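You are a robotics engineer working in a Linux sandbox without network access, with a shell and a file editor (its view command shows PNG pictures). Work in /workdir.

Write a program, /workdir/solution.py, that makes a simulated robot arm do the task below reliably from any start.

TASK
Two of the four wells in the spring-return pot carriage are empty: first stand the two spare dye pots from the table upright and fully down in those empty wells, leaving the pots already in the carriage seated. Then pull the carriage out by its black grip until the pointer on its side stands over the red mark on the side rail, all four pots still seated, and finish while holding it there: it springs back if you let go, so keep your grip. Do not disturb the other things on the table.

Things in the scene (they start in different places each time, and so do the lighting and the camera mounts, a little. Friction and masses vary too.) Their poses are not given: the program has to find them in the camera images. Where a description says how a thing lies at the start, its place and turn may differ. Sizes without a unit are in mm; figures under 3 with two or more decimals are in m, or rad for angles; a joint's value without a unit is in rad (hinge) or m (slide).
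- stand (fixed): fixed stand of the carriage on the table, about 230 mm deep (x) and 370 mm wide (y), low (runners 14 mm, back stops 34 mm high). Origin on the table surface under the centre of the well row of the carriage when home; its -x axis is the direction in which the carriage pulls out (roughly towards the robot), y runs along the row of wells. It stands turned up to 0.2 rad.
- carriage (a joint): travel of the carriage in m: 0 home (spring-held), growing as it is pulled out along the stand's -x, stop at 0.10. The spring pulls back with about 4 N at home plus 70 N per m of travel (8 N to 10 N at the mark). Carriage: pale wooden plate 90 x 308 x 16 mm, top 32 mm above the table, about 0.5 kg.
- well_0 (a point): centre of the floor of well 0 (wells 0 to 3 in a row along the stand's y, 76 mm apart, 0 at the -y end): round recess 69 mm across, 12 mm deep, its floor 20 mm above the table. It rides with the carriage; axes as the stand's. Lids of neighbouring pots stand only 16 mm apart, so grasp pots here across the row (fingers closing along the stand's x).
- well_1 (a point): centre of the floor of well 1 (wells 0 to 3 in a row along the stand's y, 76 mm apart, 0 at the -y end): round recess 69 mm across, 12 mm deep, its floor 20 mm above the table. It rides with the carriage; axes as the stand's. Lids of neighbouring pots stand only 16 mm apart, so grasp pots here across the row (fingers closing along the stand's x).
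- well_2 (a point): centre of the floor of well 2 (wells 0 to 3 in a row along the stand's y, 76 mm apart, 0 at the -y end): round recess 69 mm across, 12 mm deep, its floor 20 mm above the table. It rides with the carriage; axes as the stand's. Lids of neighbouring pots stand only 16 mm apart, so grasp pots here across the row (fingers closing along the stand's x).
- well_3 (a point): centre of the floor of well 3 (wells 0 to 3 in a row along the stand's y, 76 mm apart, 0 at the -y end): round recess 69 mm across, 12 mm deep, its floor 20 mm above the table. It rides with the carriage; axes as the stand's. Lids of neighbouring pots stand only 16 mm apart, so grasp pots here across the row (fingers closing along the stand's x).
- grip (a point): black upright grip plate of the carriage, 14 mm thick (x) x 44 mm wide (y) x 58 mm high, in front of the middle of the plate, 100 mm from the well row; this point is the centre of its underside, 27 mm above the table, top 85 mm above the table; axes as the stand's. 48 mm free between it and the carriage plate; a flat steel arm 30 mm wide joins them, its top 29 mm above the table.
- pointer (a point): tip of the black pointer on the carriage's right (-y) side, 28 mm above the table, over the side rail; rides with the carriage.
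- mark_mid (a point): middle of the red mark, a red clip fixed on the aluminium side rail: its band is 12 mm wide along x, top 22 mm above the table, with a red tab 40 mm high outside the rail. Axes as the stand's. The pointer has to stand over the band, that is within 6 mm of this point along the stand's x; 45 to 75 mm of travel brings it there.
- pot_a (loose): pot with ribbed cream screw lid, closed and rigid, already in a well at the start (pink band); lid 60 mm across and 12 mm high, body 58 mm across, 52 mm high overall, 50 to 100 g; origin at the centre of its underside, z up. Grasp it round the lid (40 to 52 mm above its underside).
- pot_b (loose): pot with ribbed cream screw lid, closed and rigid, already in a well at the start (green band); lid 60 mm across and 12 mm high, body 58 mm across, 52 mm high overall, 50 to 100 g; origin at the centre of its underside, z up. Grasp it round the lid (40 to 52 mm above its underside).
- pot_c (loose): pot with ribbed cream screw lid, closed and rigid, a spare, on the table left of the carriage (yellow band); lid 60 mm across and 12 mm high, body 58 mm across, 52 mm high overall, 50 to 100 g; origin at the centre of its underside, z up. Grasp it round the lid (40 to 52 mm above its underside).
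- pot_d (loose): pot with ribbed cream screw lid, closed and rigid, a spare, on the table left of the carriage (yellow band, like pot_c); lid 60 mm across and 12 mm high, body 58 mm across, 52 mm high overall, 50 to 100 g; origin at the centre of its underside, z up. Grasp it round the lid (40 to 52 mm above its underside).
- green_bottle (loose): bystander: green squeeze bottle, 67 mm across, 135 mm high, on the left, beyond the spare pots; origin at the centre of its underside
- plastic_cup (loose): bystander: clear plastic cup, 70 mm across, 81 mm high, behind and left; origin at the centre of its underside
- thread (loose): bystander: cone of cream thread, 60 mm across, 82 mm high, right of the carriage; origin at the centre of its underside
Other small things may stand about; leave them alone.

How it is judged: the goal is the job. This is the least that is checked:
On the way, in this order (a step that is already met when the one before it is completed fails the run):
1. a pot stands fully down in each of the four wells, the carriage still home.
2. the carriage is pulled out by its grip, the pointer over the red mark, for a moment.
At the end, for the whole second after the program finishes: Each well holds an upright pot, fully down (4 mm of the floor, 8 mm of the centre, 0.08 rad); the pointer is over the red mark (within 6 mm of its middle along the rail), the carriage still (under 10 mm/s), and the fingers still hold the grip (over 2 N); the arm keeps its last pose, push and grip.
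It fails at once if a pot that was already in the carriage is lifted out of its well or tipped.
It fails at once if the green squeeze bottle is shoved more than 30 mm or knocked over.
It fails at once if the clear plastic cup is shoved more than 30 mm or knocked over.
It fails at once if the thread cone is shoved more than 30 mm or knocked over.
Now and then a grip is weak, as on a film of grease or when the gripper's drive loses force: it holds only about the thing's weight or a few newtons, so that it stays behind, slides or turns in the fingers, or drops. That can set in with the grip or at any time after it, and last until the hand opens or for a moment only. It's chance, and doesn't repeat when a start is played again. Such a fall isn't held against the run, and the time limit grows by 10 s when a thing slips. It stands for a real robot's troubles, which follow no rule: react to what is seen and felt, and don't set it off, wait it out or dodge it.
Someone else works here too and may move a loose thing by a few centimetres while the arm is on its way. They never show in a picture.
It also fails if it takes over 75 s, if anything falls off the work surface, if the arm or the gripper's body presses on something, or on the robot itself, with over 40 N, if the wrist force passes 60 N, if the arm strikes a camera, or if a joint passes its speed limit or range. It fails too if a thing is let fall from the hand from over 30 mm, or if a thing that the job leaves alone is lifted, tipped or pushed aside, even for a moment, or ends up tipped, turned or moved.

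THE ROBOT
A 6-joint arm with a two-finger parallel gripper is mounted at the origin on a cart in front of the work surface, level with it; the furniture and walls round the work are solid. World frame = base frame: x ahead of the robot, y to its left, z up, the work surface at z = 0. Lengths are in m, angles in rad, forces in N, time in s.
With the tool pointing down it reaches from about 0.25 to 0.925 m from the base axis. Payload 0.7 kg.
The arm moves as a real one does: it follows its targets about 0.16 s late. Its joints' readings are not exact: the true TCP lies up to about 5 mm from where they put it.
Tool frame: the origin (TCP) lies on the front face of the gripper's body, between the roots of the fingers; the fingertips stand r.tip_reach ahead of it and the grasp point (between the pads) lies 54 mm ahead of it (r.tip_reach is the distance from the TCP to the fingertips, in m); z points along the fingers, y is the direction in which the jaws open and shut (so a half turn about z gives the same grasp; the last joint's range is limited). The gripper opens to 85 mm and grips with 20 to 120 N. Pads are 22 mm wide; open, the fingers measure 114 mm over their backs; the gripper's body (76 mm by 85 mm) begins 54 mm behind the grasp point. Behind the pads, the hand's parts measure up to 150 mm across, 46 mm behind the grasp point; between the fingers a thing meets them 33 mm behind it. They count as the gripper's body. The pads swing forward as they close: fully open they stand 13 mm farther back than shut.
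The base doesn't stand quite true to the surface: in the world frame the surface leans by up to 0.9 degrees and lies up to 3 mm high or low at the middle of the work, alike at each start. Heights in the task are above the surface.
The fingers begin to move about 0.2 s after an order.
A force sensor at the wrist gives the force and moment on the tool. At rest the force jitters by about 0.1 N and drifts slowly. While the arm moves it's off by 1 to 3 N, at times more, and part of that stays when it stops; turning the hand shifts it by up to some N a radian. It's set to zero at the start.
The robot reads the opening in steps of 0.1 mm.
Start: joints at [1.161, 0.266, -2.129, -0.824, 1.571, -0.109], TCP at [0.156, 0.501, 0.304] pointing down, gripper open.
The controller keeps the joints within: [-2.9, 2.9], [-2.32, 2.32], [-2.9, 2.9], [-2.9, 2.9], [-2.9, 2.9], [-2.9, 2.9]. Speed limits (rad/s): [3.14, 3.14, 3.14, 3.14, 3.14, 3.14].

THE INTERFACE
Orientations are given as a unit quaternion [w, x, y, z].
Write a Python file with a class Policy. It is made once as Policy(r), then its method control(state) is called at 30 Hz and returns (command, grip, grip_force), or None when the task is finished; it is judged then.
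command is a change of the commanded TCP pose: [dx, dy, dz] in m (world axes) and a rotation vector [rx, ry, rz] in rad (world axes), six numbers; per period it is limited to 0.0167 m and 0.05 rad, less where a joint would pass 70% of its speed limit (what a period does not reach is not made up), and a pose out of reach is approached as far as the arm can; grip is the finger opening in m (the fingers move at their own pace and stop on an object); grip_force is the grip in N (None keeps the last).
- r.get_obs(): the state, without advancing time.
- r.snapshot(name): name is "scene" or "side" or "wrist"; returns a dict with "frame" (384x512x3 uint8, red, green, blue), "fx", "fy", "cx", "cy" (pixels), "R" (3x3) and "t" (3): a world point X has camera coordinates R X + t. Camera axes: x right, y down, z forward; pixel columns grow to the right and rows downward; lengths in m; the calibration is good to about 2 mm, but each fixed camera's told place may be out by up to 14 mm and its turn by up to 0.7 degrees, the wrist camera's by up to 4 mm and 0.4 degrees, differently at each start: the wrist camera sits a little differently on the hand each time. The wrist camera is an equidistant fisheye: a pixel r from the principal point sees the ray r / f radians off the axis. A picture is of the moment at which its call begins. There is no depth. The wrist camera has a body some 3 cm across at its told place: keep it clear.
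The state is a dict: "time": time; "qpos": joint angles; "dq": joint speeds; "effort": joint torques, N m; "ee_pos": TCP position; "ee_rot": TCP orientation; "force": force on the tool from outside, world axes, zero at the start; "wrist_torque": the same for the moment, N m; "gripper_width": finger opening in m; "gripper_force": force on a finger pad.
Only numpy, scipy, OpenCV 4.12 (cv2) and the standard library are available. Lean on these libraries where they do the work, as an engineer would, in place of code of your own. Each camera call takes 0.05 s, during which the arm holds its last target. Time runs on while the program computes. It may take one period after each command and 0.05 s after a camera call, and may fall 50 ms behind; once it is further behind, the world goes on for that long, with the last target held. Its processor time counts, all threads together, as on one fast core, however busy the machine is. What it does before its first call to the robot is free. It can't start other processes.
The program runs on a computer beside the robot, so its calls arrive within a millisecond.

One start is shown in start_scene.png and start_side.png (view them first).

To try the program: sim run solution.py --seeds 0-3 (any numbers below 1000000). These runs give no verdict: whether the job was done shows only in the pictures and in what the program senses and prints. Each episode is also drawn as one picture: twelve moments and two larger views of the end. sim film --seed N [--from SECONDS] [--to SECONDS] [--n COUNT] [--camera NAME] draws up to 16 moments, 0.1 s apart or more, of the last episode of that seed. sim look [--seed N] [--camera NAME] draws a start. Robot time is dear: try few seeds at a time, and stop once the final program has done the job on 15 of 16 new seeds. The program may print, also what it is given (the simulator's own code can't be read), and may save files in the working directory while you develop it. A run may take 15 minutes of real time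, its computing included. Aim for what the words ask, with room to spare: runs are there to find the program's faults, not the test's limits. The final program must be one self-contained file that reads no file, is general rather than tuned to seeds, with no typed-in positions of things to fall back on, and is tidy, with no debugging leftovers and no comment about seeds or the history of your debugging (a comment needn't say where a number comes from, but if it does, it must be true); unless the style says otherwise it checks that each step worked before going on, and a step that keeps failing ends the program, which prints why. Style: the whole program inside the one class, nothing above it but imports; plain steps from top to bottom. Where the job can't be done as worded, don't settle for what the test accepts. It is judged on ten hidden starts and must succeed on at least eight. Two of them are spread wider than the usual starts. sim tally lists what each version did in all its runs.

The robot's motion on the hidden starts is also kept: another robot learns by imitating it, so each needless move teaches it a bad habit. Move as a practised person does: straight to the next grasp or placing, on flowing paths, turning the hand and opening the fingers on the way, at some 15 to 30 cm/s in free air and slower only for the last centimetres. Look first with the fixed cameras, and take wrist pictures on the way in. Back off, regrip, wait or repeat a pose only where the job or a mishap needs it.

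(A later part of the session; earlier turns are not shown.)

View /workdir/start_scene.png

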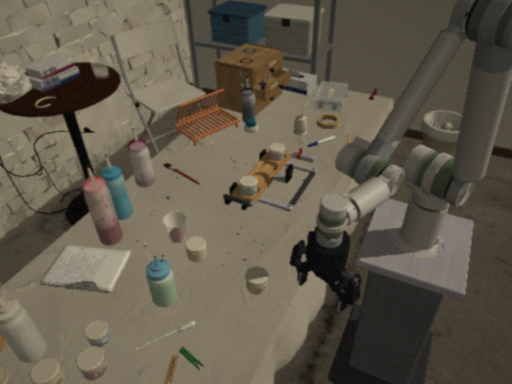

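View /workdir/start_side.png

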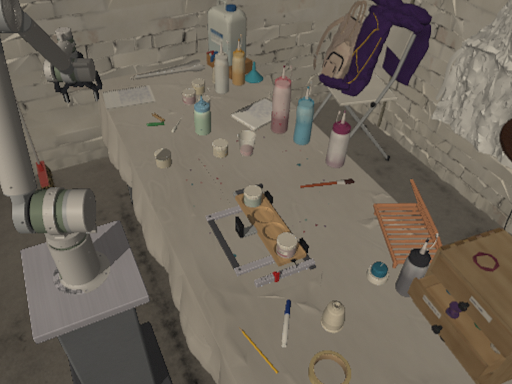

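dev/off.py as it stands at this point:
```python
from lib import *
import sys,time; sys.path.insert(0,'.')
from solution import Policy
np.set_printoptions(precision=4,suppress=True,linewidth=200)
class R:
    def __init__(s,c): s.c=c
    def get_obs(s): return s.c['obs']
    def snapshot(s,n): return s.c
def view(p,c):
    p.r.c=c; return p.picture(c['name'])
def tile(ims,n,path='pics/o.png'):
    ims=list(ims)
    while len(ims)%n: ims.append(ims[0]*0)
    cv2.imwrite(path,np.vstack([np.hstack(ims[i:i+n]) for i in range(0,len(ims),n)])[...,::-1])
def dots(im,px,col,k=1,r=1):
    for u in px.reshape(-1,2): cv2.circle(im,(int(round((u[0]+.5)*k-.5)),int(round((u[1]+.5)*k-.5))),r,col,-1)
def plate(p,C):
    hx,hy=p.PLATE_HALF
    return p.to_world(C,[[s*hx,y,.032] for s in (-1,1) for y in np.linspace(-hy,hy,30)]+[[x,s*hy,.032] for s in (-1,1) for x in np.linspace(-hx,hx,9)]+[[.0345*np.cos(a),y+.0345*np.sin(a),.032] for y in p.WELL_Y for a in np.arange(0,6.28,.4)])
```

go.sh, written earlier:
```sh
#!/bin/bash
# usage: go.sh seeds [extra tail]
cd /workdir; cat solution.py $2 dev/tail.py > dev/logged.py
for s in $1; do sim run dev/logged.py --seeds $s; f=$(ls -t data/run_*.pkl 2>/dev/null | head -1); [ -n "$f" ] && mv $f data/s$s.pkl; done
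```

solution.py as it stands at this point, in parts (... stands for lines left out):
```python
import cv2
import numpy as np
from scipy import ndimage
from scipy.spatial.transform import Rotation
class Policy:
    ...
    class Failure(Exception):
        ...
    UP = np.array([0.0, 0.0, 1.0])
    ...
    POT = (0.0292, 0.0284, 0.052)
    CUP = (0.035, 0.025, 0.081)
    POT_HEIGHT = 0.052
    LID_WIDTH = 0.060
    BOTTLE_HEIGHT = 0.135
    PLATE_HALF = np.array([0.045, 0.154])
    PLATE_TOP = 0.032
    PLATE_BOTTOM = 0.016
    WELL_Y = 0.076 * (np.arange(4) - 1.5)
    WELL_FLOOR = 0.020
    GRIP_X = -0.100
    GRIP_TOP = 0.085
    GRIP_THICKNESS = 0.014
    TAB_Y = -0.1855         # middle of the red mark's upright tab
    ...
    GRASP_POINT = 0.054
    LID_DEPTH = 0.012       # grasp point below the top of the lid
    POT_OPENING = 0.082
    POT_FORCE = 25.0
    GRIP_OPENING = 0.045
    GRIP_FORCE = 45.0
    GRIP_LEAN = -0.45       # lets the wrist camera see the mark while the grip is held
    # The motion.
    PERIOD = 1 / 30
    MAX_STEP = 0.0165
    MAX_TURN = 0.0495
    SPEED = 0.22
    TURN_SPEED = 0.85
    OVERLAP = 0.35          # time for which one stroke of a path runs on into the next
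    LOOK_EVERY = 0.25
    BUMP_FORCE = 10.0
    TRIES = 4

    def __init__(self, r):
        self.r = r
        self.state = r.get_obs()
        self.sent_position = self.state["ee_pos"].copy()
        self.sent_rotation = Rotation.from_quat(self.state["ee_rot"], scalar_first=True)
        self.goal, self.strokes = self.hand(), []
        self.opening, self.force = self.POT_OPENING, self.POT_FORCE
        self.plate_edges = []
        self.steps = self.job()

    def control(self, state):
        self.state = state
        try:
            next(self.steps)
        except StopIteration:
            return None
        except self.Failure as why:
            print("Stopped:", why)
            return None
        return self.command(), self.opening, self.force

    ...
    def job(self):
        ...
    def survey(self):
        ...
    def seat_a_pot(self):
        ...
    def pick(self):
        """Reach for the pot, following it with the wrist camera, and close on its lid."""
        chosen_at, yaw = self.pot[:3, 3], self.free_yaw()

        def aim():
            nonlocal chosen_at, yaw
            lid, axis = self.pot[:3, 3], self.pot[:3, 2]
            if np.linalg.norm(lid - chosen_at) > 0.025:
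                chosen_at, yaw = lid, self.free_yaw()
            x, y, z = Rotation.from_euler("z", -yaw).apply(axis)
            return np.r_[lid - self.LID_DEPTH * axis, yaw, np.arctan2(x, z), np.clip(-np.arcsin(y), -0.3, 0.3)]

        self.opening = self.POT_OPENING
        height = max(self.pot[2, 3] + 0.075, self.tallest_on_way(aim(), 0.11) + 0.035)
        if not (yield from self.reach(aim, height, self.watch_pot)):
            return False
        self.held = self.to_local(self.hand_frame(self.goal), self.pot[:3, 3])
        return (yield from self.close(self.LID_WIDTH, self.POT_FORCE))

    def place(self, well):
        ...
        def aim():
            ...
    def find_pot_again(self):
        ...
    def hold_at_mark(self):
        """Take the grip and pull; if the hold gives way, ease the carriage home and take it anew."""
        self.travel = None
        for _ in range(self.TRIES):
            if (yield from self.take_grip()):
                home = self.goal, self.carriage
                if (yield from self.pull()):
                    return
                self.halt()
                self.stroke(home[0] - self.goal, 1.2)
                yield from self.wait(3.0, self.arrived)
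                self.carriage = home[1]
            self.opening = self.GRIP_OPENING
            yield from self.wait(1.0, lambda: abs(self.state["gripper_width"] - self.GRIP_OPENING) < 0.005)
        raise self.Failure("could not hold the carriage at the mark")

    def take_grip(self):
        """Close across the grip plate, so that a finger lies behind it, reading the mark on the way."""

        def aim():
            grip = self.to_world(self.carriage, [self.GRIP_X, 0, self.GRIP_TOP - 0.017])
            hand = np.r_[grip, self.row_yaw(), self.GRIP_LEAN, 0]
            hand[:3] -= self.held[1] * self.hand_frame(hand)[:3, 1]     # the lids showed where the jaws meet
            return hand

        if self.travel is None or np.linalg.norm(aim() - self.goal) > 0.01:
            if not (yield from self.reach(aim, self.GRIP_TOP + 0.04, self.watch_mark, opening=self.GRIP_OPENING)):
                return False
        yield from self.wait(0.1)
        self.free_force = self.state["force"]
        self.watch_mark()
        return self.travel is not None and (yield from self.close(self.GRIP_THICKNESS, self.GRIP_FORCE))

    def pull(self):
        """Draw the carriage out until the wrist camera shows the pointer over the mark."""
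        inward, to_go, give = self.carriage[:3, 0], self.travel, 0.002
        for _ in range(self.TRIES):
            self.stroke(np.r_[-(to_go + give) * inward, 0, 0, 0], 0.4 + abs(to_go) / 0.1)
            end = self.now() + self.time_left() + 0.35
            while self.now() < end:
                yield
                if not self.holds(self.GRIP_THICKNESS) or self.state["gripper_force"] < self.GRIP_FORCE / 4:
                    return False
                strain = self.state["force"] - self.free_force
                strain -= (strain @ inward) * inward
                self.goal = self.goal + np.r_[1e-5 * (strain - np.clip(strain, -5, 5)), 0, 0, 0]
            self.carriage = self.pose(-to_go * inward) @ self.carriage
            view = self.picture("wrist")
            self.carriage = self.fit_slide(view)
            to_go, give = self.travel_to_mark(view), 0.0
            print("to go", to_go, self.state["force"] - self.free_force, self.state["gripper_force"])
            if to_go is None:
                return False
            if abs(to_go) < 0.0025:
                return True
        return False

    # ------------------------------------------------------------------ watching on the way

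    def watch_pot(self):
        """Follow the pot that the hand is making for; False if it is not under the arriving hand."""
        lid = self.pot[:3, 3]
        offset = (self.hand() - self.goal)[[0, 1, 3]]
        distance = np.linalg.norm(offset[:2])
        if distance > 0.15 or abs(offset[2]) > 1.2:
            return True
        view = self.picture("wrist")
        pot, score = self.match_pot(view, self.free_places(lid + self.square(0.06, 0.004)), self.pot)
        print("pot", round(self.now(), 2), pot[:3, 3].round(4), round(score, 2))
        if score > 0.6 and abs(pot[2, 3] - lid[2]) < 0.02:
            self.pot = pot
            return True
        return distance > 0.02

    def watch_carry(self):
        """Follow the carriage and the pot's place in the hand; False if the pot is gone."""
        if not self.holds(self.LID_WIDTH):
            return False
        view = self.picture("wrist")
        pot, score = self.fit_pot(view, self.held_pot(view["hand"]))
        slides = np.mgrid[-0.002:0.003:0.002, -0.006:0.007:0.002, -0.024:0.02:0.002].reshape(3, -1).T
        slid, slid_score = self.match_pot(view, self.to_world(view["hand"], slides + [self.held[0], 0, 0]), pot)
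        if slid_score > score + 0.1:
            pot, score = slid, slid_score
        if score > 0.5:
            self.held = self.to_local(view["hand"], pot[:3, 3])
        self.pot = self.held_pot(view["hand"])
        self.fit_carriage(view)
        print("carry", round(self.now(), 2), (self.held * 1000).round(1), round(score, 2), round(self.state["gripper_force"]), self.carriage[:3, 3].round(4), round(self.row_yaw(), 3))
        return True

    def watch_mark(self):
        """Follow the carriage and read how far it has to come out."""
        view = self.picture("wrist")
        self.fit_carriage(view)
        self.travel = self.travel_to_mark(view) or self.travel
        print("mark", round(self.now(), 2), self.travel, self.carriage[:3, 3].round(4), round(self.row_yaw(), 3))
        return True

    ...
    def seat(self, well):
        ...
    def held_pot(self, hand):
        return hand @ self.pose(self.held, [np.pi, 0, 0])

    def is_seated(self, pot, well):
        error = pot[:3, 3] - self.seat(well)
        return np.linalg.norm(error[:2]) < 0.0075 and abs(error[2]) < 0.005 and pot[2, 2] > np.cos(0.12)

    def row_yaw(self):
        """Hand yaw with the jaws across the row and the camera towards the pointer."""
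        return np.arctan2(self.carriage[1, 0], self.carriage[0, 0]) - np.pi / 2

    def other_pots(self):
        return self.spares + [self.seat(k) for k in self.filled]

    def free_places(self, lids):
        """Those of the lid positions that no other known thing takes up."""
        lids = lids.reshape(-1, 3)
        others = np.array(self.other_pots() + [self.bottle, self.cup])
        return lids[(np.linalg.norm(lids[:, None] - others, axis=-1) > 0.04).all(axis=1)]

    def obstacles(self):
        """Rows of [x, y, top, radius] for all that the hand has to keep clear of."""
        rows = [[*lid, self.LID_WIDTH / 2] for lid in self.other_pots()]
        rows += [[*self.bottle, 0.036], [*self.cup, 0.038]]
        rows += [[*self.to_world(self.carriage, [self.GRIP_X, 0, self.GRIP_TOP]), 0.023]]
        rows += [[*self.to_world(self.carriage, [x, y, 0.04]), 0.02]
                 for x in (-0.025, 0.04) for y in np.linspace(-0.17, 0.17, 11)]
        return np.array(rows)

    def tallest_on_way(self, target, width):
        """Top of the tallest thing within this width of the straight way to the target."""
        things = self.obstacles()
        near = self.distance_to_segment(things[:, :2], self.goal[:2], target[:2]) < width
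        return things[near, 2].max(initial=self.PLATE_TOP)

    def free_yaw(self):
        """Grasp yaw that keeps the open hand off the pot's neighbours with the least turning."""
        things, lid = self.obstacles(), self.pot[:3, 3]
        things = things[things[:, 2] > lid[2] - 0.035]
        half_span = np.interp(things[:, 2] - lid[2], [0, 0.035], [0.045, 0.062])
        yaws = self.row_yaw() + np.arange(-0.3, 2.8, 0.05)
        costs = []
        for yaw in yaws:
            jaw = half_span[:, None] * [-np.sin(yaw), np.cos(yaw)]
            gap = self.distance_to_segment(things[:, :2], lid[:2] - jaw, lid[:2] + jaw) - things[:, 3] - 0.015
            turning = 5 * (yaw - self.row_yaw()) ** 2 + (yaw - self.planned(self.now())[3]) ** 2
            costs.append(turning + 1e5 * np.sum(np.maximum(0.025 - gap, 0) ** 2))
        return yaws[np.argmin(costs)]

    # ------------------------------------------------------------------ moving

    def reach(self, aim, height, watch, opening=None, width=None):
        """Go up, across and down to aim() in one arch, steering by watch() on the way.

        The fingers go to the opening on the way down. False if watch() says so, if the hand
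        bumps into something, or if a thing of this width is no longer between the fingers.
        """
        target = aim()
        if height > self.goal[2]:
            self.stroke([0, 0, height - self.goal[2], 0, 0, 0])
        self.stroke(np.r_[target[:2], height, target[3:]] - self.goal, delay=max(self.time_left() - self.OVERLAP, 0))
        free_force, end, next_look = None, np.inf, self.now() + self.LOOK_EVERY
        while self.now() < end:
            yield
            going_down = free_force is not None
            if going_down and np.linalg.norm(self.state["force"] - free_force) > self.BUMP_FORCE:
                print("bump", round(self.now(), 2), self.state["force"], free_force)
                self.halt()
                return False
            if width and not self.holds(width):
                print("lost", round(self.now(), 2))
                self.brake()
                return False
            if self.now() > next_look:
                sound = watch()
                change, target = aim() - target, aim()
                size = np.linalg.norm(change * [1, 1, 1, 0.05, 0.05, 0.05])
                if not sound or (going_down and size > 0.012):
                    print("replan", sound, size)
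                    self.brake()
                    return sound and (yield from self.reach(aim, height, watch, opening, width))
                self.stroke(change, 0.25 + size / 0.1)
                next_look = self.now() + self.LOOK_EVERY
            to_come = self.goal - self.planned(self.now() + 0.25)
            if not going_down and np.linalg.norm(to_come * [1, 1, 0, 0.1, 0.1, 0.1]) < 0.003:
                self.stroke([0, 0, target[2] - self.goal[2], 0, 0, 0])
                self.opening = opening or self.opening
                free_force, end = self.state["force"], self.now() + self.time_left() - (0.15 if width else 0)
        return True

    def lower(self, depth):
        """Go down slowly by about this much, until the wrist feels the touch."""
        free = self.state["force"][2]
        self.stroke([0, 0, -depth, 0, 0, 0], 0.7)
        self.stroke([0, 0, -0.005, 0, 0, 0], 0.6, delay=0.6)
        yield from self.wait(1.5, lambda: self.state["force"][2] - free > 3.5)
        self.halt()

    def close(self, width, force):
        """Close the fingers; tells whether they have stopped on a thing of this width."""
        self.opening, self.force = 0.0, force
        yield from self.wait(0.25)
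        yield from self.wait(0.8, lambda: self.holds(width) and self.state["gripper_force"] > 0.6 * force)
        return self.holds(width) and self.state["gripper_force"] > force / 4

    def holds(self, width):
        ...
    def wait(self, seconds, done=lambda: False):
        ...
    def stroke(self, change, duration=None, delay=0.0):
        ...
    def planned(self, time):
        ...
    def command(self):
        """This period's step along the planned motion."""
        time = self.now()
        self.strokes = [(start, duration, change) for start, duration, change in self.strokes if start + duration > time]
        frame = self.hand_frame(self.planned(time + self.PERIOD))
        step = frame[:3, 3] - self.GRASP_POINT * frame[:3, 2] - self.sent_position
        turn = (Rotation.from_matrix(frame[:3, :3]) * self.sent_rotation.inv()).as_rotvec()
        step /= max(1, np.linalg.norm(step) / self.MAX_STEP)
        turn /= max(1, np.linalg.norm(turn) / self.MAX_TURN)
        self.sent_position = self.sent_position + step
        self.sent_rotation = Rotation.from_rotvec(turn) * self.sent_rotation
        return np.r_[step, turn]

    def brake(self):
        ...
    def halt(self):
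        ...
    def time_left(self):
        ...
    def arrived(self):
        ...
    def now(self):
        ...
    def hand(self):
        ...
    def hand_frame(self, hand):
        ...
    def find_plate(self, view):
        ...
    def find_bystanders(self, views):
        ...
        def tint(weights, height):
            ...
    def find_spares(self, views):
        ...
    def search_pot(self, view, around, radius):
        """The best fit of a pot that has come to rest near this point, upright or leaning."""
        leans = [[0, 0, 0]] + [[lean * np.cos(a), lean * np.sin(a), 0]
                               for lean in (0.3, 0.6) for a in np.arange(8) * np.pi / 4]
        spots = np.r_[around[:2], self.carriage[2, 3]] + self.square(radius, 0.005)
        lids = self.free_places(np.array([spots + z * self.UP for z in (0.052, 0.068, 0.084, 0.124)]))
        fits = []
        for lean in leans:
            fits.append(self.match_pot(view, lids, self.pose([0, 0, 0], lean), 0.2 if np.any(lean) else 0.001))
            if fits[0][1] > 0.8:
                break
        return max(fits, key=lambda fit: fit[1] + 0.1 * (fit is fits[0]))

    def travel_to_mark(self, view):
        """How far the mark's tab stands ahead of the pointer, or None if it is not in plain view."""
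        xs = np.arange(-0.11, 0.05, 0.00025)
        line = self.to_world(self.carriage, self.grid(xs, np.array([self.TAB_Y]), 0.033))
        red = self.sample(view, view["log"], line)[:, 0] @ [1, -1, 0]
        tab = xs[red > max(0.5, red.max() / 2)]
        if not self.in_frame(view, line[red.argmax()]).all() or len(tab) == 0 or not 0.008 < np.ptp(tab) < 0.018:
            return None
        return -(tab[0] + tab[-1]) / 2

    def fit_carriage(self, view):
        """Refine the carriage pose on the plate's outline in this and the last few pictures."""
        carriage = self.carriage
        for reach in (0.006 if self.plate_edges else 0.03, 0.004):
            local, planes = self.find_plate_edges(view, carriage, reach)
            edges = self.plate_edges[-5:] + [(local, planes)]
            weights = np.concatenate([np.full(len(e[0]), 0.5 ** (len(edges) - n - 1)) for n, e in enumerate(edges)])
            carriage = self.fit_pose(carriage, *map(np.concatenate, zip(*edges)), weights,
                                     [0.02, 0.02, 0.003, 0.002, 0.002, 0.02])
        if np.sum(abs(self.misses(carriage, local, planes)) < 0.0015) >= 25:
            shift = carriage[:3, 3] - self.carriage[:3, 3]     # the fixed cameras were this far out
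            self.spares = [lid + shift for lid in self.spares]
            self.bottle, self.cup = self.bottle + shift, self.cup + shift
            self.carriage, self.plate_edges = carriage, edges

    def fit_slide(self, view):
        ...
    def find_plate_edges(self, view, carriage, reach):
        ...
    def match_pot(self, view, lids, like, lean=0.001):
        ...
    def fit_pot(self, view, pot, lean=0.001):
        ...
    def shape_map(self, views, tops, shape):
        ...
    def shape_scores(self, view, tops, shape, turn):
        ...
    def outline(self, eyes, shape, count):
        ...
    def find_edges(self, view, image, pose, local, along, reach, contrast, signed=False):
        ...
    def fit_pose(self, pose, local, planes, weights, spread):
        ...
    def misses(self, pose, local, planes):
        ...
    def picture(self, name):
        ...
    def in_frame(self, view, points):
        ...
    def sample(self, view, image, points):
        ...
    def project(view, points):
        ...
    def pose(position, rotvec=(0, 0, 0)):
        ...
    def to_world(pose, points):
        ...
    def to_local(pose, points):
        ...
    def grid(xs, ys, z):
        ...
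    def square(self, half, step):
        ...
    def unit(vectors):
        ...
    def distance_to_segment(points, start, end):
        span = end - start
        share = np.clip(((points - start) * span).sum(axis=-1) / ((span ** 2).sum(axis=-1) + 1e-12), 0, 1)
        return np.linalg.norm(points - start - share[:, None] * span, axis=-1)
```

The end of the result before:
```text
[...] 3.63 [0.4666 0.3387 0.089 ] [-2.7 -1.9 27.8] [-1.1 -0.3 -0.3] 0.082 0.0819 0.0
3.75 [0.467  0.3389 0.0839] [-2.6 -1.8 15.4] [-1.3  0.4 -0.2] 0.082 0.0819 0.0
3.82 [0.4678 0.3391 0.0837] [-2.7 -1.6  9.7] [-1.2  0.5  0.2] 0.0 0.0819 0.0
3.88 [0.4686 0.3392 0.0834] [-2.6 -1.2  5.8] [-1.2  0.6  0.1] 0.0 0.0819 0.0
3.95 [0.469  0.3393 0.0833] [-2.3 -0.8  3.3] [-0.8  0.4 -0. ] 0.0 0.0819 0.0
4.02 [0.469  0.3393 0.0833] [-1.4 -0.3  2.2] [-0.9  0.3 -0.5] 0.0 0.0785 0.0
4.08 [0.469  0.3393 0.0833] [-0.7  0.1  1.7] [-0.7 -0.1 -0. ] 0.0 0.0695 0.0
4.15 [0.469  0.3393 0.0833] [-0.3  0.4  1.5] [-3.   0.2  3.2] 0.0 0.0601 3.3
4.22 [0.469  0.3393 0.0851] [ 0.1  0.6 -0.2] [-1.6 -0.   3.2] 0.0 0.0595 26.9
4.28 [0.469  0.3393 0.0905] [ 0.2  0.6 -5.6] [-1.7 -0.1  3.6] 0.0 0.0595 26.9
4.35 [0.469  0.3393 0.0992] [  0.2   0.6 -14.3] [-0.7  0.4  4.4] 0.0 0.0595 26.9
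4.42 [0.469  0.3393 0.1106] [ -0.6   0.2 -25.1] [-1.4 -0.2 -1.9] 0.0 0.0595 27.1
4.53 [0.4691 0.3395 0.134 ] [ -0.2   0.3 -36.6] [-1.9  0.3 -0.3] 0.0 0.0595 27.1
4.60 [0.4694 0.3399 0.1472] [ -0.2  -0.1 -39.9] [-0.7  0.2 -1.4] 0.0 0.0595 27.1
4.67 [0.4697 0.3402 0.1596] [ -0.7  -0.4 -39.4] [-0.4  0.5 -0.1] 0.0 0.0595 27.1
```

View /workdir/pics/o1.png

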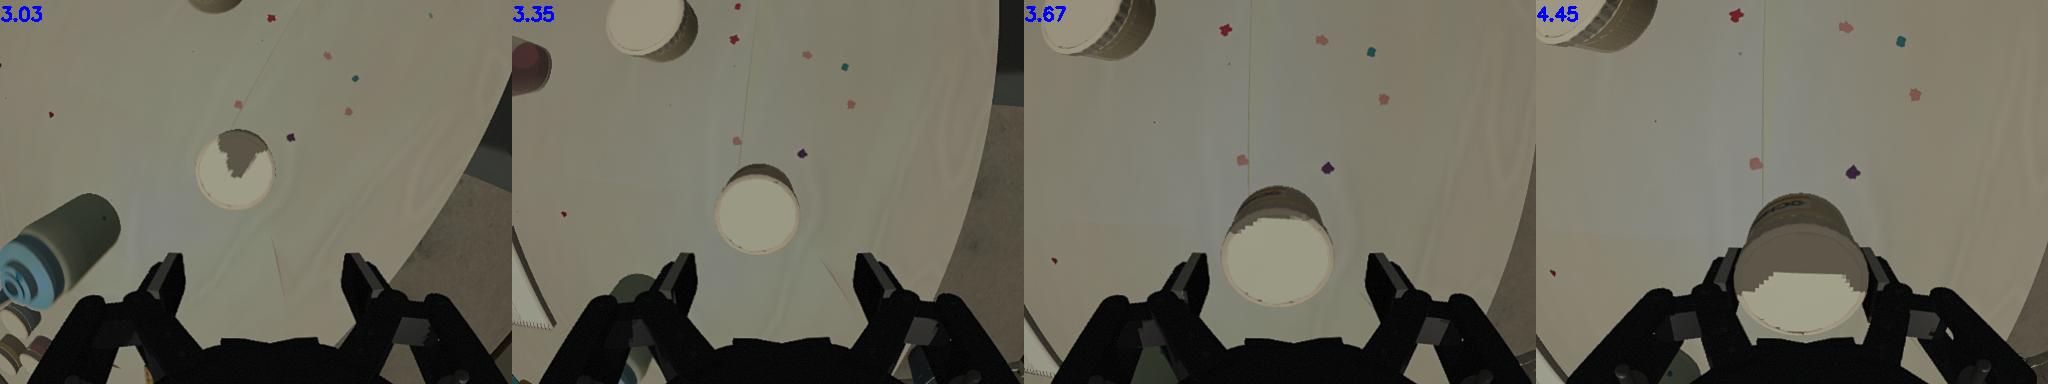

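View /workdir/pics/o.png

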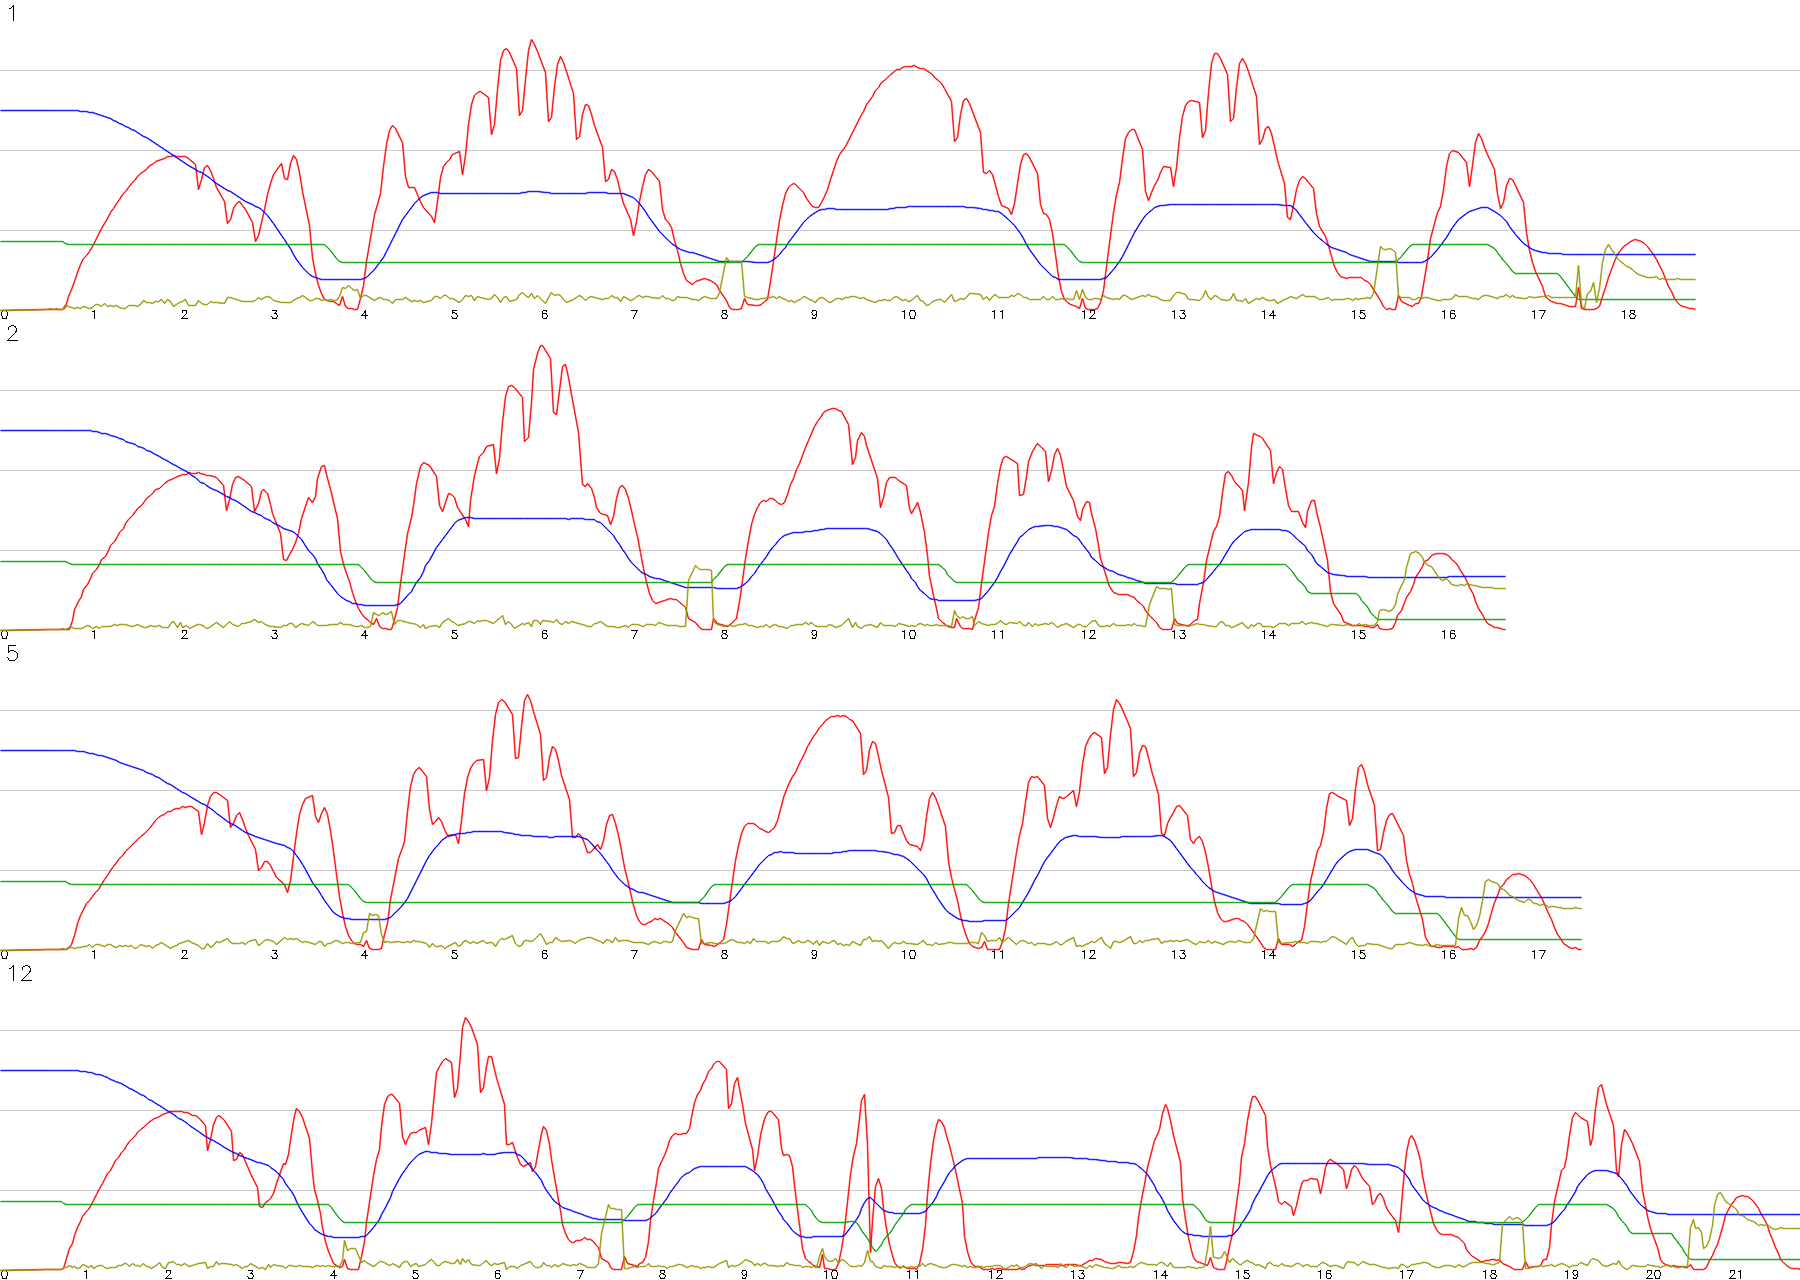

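```bash
cd /workdir; cat > dev/t8.py <<'E'
from off import *
from scipy import ndimage
import solution
def mk(mode):
    def find_edges(self, view, image, pose, local, along, reach, contrast, signed=False):
        points, along = self.to_world(pose, local), along @ pose[:3, :3].T
        outward = self.unit(np.cross(points - view["eye"], along))
        offsets = np.arange(-reach - 0.002, reach + 0.002, 0.00025)
        lines = points[:, None] + offsets[:, None] * outward[:, None]
        profiles = np.mean([self.sample(view, image, lines + s * along[:, None]) for s in (-0.001, 0, 0.001)], axis=0)
        steps = abs(-7 * ndimage.gaussian_filter1d(profiles, 2, order=1, mode="nearest"))
        if mode==0: m=steps*np.exp(-0.5 * (offsets / reach) ** 2)
        if mode==1: m=steps*np.exp(offsets/.002)*(steps==ndimage.maximum_filter1d(steps,3))
        if mode==2: m=(steps>contrast)*(steps==ndimage.maximum_filter1d(steps,3))*(1+offsets)
        best = m[:, 8:-8].argmax(axis=1) + 8
        rows = np.arange(len(points))
        found = lines[rows, best]
        normals = self.unit(np.cross(found - view["eye"], along))
        return np.c_[normals, normals @ view["eye"]], (steps[rows, best] > contrast) & self.in_frame(view, found)
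    return find_edges
for s in (0,1,2,5,10,11,12,20):
    log,pics=pickle.load(open(f'data/s{s}.pkl','rb')); p=Policy(R(pics[0]))
    sel=[(c,pics[i+1]['est']['pot']) for i,c in enumerate(pics[:-1]) if c['name']=='wrist' and c['obs']['time']<4.0 and c['obs']['gripper_width']>.08]
    for mode,up in ((0,None),(0,.004),(1,None),(2,None)):
        Policy.find_edges=mk(mode); out=[]; z=.052
        for c,e in sel:
            v=view(p,c); pot,sc=p.match_pot(v,(np.r_[e[:2,3],z]+p.square(.012,.004)).reshape(-1,3),np.eye(4)); z=pot[2,3]+(up or 0); out.append('%.1f/%.1f/%.1f(%.2f)'%(*(pot[:2,3]*1000%100),pot[2,3]*1000,sc))
        print(s,mode,up,' '.join(out))
E
python3 dev/t8.py
```

```text
0 0 None 74.9/88.3/44.4(0.94) 74.0/90.7/43.8(1.00) 73.3/93.7/46.2(0.98) 73.7/94.0/50.7(1.00) 74.4/94.2/51.7(0.95) 74.7/94.5/51.3(0.98)
0 0 0.004 74.9/88.3/44.4(0.94) 74.1/90.7/44.0(1.00) 73.3/93.7/46.3(0.98) 73.7/94.0/50.8(1.00) 74.4/94.2/51.6(0.95) 74.7/94.5/51.3(0.98)
0 1 None 74.8/88.6/44.7(0.69) 73.8/91.1/44.9(0.84) 73.3/93.6/48.4(0.85) 74.1/93.7/51.9(0.98) 74.4/94.2/51.6(0.99) 74.7/94.6/51.2(0.98)
0 2 None 74.8/88.3/44.4(0.66) 73.8/91.2/45.0(0.86) 73.4/93.8/49.8(0.77) 74.6/93.5/53.6(0.94) 74.5/94.2/51.8(0.99) 74.7/94.6/51.1(0.95)
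1 0 None 95.7/50.1/47.4(0.99) 97.1/50.2/45.0(1.00) 95.1/51.3/37.6(0.80) 98.4/51.1/48.2(0.98) 98.9/51.2/48.6(1.00)
1 0 0.004 95.7/50.1/47.4(0.99) 97.1/50.3/45.7(1.00) 98.0/50.9/44.6(0.94) 98.3/51.1/48.2(0.99) 98.9/51.2/48.6(1.00)
1 1 None 95.5/50.2/48.3(0.94) 96.8/51.4/51.2(0.94) 98.0/50.7/46.5(0.94) 98.5/51.0/48.7(0.96) 98.9/51.2/48.6(0.94)
1 2 None 95.5/50.2/48.2(0.92) 96.9/51.5/52.4(0.90) 98.1/50.6/46.4(0.92) 98.6/51.0/48.9(0.94) 99.0/51.1/48.9(0.90)
2 0 None 66.3/32.4/41.6(1.00) 66.1/35.5/42.5(0.98) 65.9/36.3/35.3(0.84) 67.0/41.8/38.9(0.83) 68.6/38.1/46.6(0.96)
2 0 0.004 66.3/32.4/41.6(1.00) 66.1/35.6/42.6(0.98) 65.7/36.2/36.5(0.86) 68.6/38.8/38.1(0.94) 68.6/38.1/46.5(0.96)
2 1 None 65.0/33.8/46.6(0.69) 65.9/35.5/42.9(0.92) 66.2/35.9/41.9(0.71) 69.6/39.8/39.2(0.73) 68.8/38.6/46.2(0.77)
2 2 None 64.9/33.2/47.3(0.75) 65.7/34.7/48.4(0.90) 66.8/36.0/47.7(0.90) 68.1/37.1/47.6(0.89) 68.6/37.8/47.1(0.93)
5 0 None 48.5/65.4/45.4(0.84) 47.9/65.7/47.0(0.96) 47.4/65.5/48.0(1.00) 46.6/65.5/47.7(1.00) 46.7/65.7/47.5(0.98)
5 0 0.004 48.5/65.4/45.4(0.84) 48.0/65.9/47.4(0.98) 47.4/65.5/48.1(1.00) 46.6/65.5/47.6(1.00) 46.7/65.7/47.5(0.98)
5 1 None 48.5/64.4/44.0(0.78) 47.9/65.7/47.3(0.90) 47.4/65.5/47.9(1.00) 46.7/65.5/48.1(0.95) 46.7/65.8/47.4(0.98)
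5 2 None 48.5/64.5/44.1(0.77) 47.9/65.7/47.1(0.92) 47.4/65.5/48.3(0.94) 47.1/65.3/48.9(0.87) 46.6/65.8/47.4(0.98)
10 0 None 89.5/46.3/45.2(1.00) 90.5/45.5/40.6(0.94) 91.6/47.6/45.5(0.92) 92.5/47.1/47.5(0.99) 93.2/47.1/47.5(0.99)
10 0 0.004 89.5/46.3/45.2(1.00) 90.7/46.8/45.0(0.92) 91.7/47.1/46.2(0.98) 92.5/47.1/47.7(1.00) 93.2/47.2/47.3(0.99)
10 1 None 89.4/46.3/45.3(0.84) 91.2/48.0/49.5(0.94) 92.0/47.0/48.3(0.83) 92.7/47.0/48.1(0.92) 93.2/47.1/47.4(0.95)
10 2 None 89.4/46.2/45.1(0.84) 91.3/48.3/51.3(0.88) 93.1/46.0/52.2(0.85) 92.8/46.9/48.4(0.92) 93.1/47.1/47.5(0.92)
11 0 None 32.2/91.4/40.2(0.95) 32.4/94.9/40.7(1.00) 33.1/98.1/41.0(0.96) 33.2/97.5/45.8(0.90) 34.1/98.3/45.3(0.86)
11 0 0.004 32.2/91.4/40.2(0.95) 32.4/94.9/40.8(1.00) 33.1/97.9/41.4(0.92) 33.2/97.5/46.0(0.92) 34.1/98.3/45.4(0.87)
11 1 None 31.4/93.8/46.8(0.65) 31.9/95.6/46.9(0.90) 32.7/96.0/48.9(0.93) 33.0/97.2/48.0(0.92) 34.2/97.5/47.0(0.73)
11 2 None 31.3/93.2/46.4(0.66) 31.9/95.5/48.2(0.88) 32.7/96.0/48.9(0.95) 33.1/97.2/47.9(0.89) 33.9/97.8/47.1(0.84)
12 0 None 55.5/23.3/50.4(0.99) 55.7/23.2/51.7(1.00) 55.6/23.2/51.0(0.89) 55.7/23.1/51.4(0.98) 56.1/23.1/51.1(0.99)
12 0 0.004 55.5/23.3/50.4(0.99) 55.7/23.2/51.6(1.00) 55.6/23.4/50.8(0.82) 55.6/23.0/51.5(0.98) 56.1/23.1/50.9(0.98)
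12 1 None 55.4/23.4/50.6(0.96) 55.7/23.2/51.6(1.00) 56.8/25.7/45.6(0.63) 55.9/24.0/49.6(0.77) 56.1/23.1/51.0(0.99)
12 2 None 55.3/23.4/51.0(0.90) 55.7/23.2/51.7(0.96) 56.6/25.3/45.2(0.67) 56.2/25.1/47.2(0.70) 56.1/23.0/51.2(0.95)
20 0 None 65.9/76.0/43.1(0.98) 65.0/78.1/43.9(0.83) 66.2/78.7/45.4(0.99) 66.7/78.8/48.4(0.96)
20 0 0.004 65.9/76.0/43.1(0.98) 65.0/78.1/43.9(0.83) 66.3/78.7/45.5(0.98) 66.7/78.8/48.4(0.96)
20 1 None 65.9/76.2/43.7(0.94) 66.2/77.8/46.0(0.90) 67.7/77.9/52.1(0.76) 67.6/77.9/51.5(0.89)
20 2 None 65.8/76.2/43.5(0.94) 67.6/78.1/53.3(0.96) 67.7/77.9/52.9(0.89) 67.7/77.9/51.6(0.89)
```

```bash
cd /workdir; python3 - <<'E'
s=open('solution.py').read()
def rep(a,b):
    global s
    assert s.count(a)==1,(s.count(a),a)
    s=s.replace(a,b)
def block(a,b,new):
    global s
    i=s.index(a); j=s.index(b,i); s=s[:i]+new+s[j:]
rep('''        self.plate_edges = []
        self.steps''','''        self.mean_force = self.state["force"]
        self.look_due = False
        self.plate_edges = []
        self.steps''')
rep('''        self.state = state
        try:''','''        self.state = state
        self.mean_force = 0.85 * self.mean_force + 0.15 * state["force"]
        try:''')
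rep('''    LOOK_EVERY = 0.25
''','''    CAMERA_TIME = 0.05
    LOOK_EVERY = 0.22
    LOOK_WITHIN = 0.17      # wrist pictures begin this far from the goal
''')
block('        chosen_at, yaw = self.pot','            x, y, z = Rot','''        yaw = None

        def aim():
            nonlocal yaw
            yaw = self.free_yaw(yaw)
            lid, axis = self.pot[:3, 3], self.pot[:3, 2]
''')
block('    def free_yaw','    # ------------------------------------------------------------------ moving','''    def free_yaw(self, chosen):
        """Grasp yaw that keeps the open hand off the pot's neighbours with the least turning.

        A yaw chosen before is kept unless it has become clearly worse than the best.
        """
        things, lid = self.obstacles(), self.pot[:3, 3]
        things = things[things[:, 2] > lid[2] - 0.035]
        yaws = self.row_yaw() + np.arange(-0.3, 2.8, 0.05)
        half_span = np.interp(things[:, 2] - lid[2], [0, 0.035], [0.045, 0.062])
        jaws = half_span[:, None] * np.c_[-np.sin(yaws), np.cos(yaws)][:, None]
        gaps = self.distance_to_segment(things[:, :2], lid[:2] - jaws, lid[:2] + jaws) - things[:, 3] - 0.015
        costs = 5 * (yaws - self.row_yaw()) ** 2 + (yaws - self.goal[3]) ** 2
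        costs += 1e5 * (np.maximum(0.025 - gaps, 0) ** 2).sum(axis=1)
        if chosen is not None and np.interp(chosen, yaws, costs) < costs.min() + 10:
            return chosen
        return yaws[costs.argmin()]

''')
block('    def watch_pot','    def watch_carry','''    def watch_pot(self):
        """Follow the pot that the hand is making for; False if it is not under the arriving hand."""
        view = self.picture("wrist")
        lid = self.pot[:3, 3]
        # Starting a little high, the fit meets the lid's outer edge before the ring on its top.
        window = self.square(0.06, 0.004) + 0.004 * self.UP
        pot, score = self.match_pot(view, self.apart_from(lid + window, self.other_pots()), self.pot)
        print("pot", round(self.now(), 2), pot[:3, 3].round(4), round(score, 2))
        if score < 0.6 or abs(pot[2, 3] - lid[2]) > 0.02:
            return np.linalg.norm((view["hand"][:3, 3] - lid)[:2]) > 0.02
        self.pot = pot
        for n, spare in enumerate(self.spares):
            if np.linalg.norm(spare - lid) < 0.14:
                neighbour, score = self.match_pot(view, self.apart_from(spare + window, [pot[:3, 3]]), np.eye(4))
                print("nb", neighbour[:3, 3], spare, score)
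                if score > 0.75 and abs(neighbour[2, 3] - spare[2]) < 0.015:
                    self.spares[n] = neighbour[:3, 3]
        return True

''')
block('    def free_places','    def obstacles','''    def apart_from(self, lids, pots):
        """Those of the lid positions that neither these pots nor the bystanders take up."""
        lids = lids.reshape(-1, 3)
        taken = np.array(pots + [self.cup, self.bottle * [1, 1, 0.5]])
        return lids[(np.linalg.norm(lids[:, None] - taken, axis=-1) > 0.045).all(axis=1)]

''')
rep('self.free_places(np.array([spots + z * self.UP for z in (0.052, 0.068, 0.084, 0.124)]))','self.apart_from(np.array([spots + z * self.UP for z in (0.052, 0.068, 0.084, 0.124)]), self.other_pots())')
block('        free_force, end, next_look','    def lower','''        free_force, end, next_look = None, np.inf, self.now() + self.LOOK_EVERY
        while self.now() < end:
            away = self.planned(self.now()) - self.goal
            self.look_due = self.now() > next_look and np.hypot(*away[:2]) < self.LOOK_WITHIN and abs(away[3]) < 1.0
            yield
            look, self.look_due, going_down = self.look_due, False, free_force is not None
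            if going_down and np.linalg.norm(self.state["force"] - free_force) > self.BUMP_FORCE:
                print("bump", round(self.now(), 2), self.state["force"], free_force)
                self.halt()
                return False
            if (width and not self.holds(width)) or (look and not watch()):
                print("lost", round(self.now(), 2))
                self.brake()
                return False
            if look:
                change = aim() - target
                target, size = target + change, np.linalg.norm(change * [1, 1, 1, 0.1, 0.1, 0.1])
                if going_down and size > 0.012:
                    print("replan", size)
                    self.brake()
                    return (yield from self.reach(aim, height, watch, opening, width))
                self.stroke(change, 0.25 + size / 0.1)
                next_look = self.now() + self.LOOK_EVERY
            to_come = self.goal - self.planned(self.now() + 0.25)
            if not going_down and np.linalg.norm(to_come * [1, 1, 0, 0.1, 0.1, 0.1]) < 0.003:
                self.stroke([0, 0, target[2] - self.goal[2], 0, 0, 0])
                self.opening = opening or self.opening
                free_force, end = self.mean_force, self.now() + self.time_left() - (0.15 if width else 0)
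        return True

''')
rep('free = self.state["force"][2]','free = self.mean_force[2]')
block('        yield from self.wait(0.25)\n','        return self.holds(width) and','''        yield from self.wait(1.2, lambda: self.state["gripper_width"] < width + 0.005)
        yield from self.wait(0.06)
''')
rep('''        frame = self.hand_frame(self.planned(time + self.PERIOD))
''','''        lead = self.PERIOD + self.look_due * self.CAMERA_TIME / 2       # a picture holds the target for longer
        frame = self.hand_frame(self.planned(time + lead))
''')
# the mark as a point
rep("        self.travel = None\n","        self.mark = None\n")
rep("if self.travel is None or np","if self.mark is None or np")
rep('''        self.free_force = self.state["force"]
        self.watch_mark()
        return self.travel is not None and''','''        self.free_force = self.mean_force
        self.watch_mark()
        return self.mark is not None and''')
rep("inward, to_go, give = self.carriage[:3, 0], self.travel, 0.002","inward, to_go, give = self.carriage[:3, 0], self.to_go(), 0.0025")
rep("self.time_left() + 0.35","self.time_left() + 0.4")
block('            to_go, give = self.travel_to_mark','            if abs(to_go) < 0.0025','''            self.find_mark(view)
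            to_go, give = self.to_go(), 0.0
            print("to go", to_go, self.state["force"] - self.free_force, self.state["gripper_force"])
''')
rep('''        self.travel = self.travel_to_mark(view) or self.travel
        print("mark", round(self.now(), 2), self.travel,''','''        self.find_mark(view)
        print("mark", round(self.now(), 2), self.mark is not None and self.to_go(),''')
rep('"""Follow the carriage and read how far it has to come out."""','"""Follow the carriage and look for the mark."""')
block('    def travel_to_mark','        xs = np','''    def find_mark(self, view):
        """Locate the mark along the rail by its red tab, if that is in plain view."""
''')
block('        if not self.in_frame(view, line[red','    def fit_carriage','''        if self.in_frame(view, line[red.argmax()]).all() and len(tab) and 0.008 < np.ptp(tab) < 0.018:
            self.mark = self.to_world(self.carriage, [(tab[0] + tab[-1]) / 2, self.TAB_Y, 0.033])

''')
rep('''    def row_yaw(self):''','''    def to_go(self):
        """Travel that brings the pointer, which lies in line with the wells, over the mark."""
        return -self.to_local(self.carriage, self.mark)[0]

    def row_yaw(self):''')
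rep("share[:, None] * span","share[..., None] * span")
open('solution.py','w').write(s)
E
cat > dev/drop.py <<'E'

_Real = Policy
class Policy(_Real):
    """dev only: lets the pot go at set places to exercise the recovery"""
    _drops = DROPS
    def control(s, st):
        out = super().control(st)
        if out is None: return out
        if s._drops and s.opening == 0 and s.holds(.06) and hasattr(s, 'held'):
            y = s.to_local(s.carriage, s.hand()[:3])
            if y[1] < s._drops[0] and y[2] > .1:
                s._drops = s._drops[1:]; s._until = st['time'] + .08; print('DROP', st['time'], y)
        if st['time'] < getattr(s, '_until', 0): return out[0], .08, out[2]
        return out
E
sed 's/DROPS/[0.27,0.16]/' dev/drop.py > dev/d1.py; dev/go.sh "8" dev/d1.py > data/out2.txt; dev/go.sh "14" >> data/out2.txt;  grep -v -E "^    (carry|mark) " data/out2.txt
```

```text
seed 8: ran (13.33 s, 1.77 s of it while the program computed)
  peaks (forces smoothed over 0.04 s; joint_speed as a share of its limit): {'wrist_N': 8.96, 'joint_speed': 0.45}; upsets: ['pot_c was moved 16 mm at 2.8 s']
  printed:
    pot 2.64 [0.3854 0.1954 0.0473] 0.93
    nb [0.4692 0.2578 0.0351] [0.4775 0.2422 0.052 ] 0.6867469879518072
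    pot 2.96 [0.3949 0.2103 0.0511] 1.0
    nb [0.4671 0.2604 0.0475] [0.4775 0.2422 0.052 ] 0.9156626506024096
    pot 3.27 [0.3955 0.2098 0.0516] 1.0
    nb [0.468  0.2611 0.0471] [0.4671 0.2604 0.0475] 0.8674698795180723
    pot 3.59 [0.3963 0.2098 0.0507] 0.94
    nb [0.4689 0.2615 0.0464] [0.468  0.2611 0.0471] 0.8795180722891566
    pot 3.91 [0.3969 0.2102 0.0498] 0.99
    nb [0.4692 0.2621 0.0471] [0.4689 0.2615 0.0464] 0.8674698795180723
    pot 4.22 [0.3975 0.2106 0.0495] 0.95
    nb [0.4698 0.2639 0.0475] [0.4692 0.2621 0.0471] 0.7469879518072289
    DROP 5.2583 [-0.229   0.182   0.1059]
    lost 5.53
    again 6.21 [0.4674 0.2378 0.0862] [ 0.0192 -0.2086  0.9778] 0.7228915662650602
    pot 6.53 [0.4691 0.2465 0.0693] 0.64
    nb [0.4749 0.2854 0.0585] [0.4692 0.2621 0.0471] 0.3614457831325301
    pot 6.84 [0.5114 0.1998 0.0935] 0.4
    pot 7.16 [0.41   0.2306 0.0713] 0.28
    lost 7.16
    again 8.18 [0.3978 0.2372 0.0653] [ 0.2471 -0.2747  0.9292] 0.6987951807228916
    pot 8.82 [0.3979 0.2384 0.0647] 0.59
    pot 9.14 [0.4005 0.2386 0.0666] 0.53
    pot 9.46 [0.403  0.2427 0.0604] 0.41
    lost 9.46
    again 10.17 [0.3914 0.247  0.0551] [ 0.2581 -0.1631  0.9523] 0.6746987951807228
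    pot 10.48 [0.3942 0.2463 0.0563] 0.61
    nb [0.4679 0.2636 0.0491] [0.4692 0.2621 0.0471] 1.0
    pot 10.8 [0.3947 0.2475 0.053 ] 0.55
    lost 10.8
    again 11.93 [0.3914 0.2503 0.047 ] [ 0.3029 -0.0827  0.9494] 0.7228915662650602
    Stopped: could not seat a pot in well 0
seed 8 drawn, picture: /workdir/pics/film_14_8.png
1 run
seed 14: ran (18.36 s, 0.41 s of it while the program computed)
  peaks (forces smoothed over 0.04 s; joint_speed as a share of its limit): {'wrist_N': 18.85, 'joint_speed': 0.31}
  printed:
    pot 1.69 [0.429  0.3085 0.0436] 0.92
    nb [0.5244 0.3608 0.0414] [0.5185 0.372  0.052 ] 0.6987951807228916
    pot 2.01 [0.4273 0.3114 0.0468] 0.96
    nb [0.5242 0.3625 0.0368] [0.5185 0.372  0.052 ] 0.5180722891566265
    pot 2.33 [0.427  0.3133 0.049 ] 0.98
    nb [0.5212 0.3652 0.0436] [0.5185 0.372  0.052 ] 1.0
    pot 2.64 [0.4278 0.3138 0.0501] 0.96
    nb [0.5207 0.3665 0.0447] [0.5212 0.3652 0.0436] 0.9879518072289156
    pot 2.96 [0.4281 0.3138 0.0499] 0.98
    nb [0.5209 0.3669 0.0461] [0.5207 0.3665 0.0447] 1.0
    down [ 0.5031 -0.504   1.2884]
    seated [ 1.3707 -0.6429  1.249 ] 0.9518072289156626
    pot 8.47 [0.5328 0.3078 0.0453] 0.48
    pot 8.79 [0.5212 0.3711 0.0445] 0.88
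    pot 9.11 [0.5216 0.3681 0.0467] 0.94
    pot 9.43 [0.522  0.3671 0.0494] 0.98
    pot 9.74 [0.5223 0.3675 0.049 ] 0.95
    down [ 0.0345 -1.3102  1.6285]
    seated [ 0.7697 -1.5126  1.7307] 0.9036144578313253
    to go -0.00012500000000007774 [10.0501 -4.6807  2.86  ] 48.80130708217621
seed 14 drawn, picture: /workdir/pics/film_15_14.png
1 run
```

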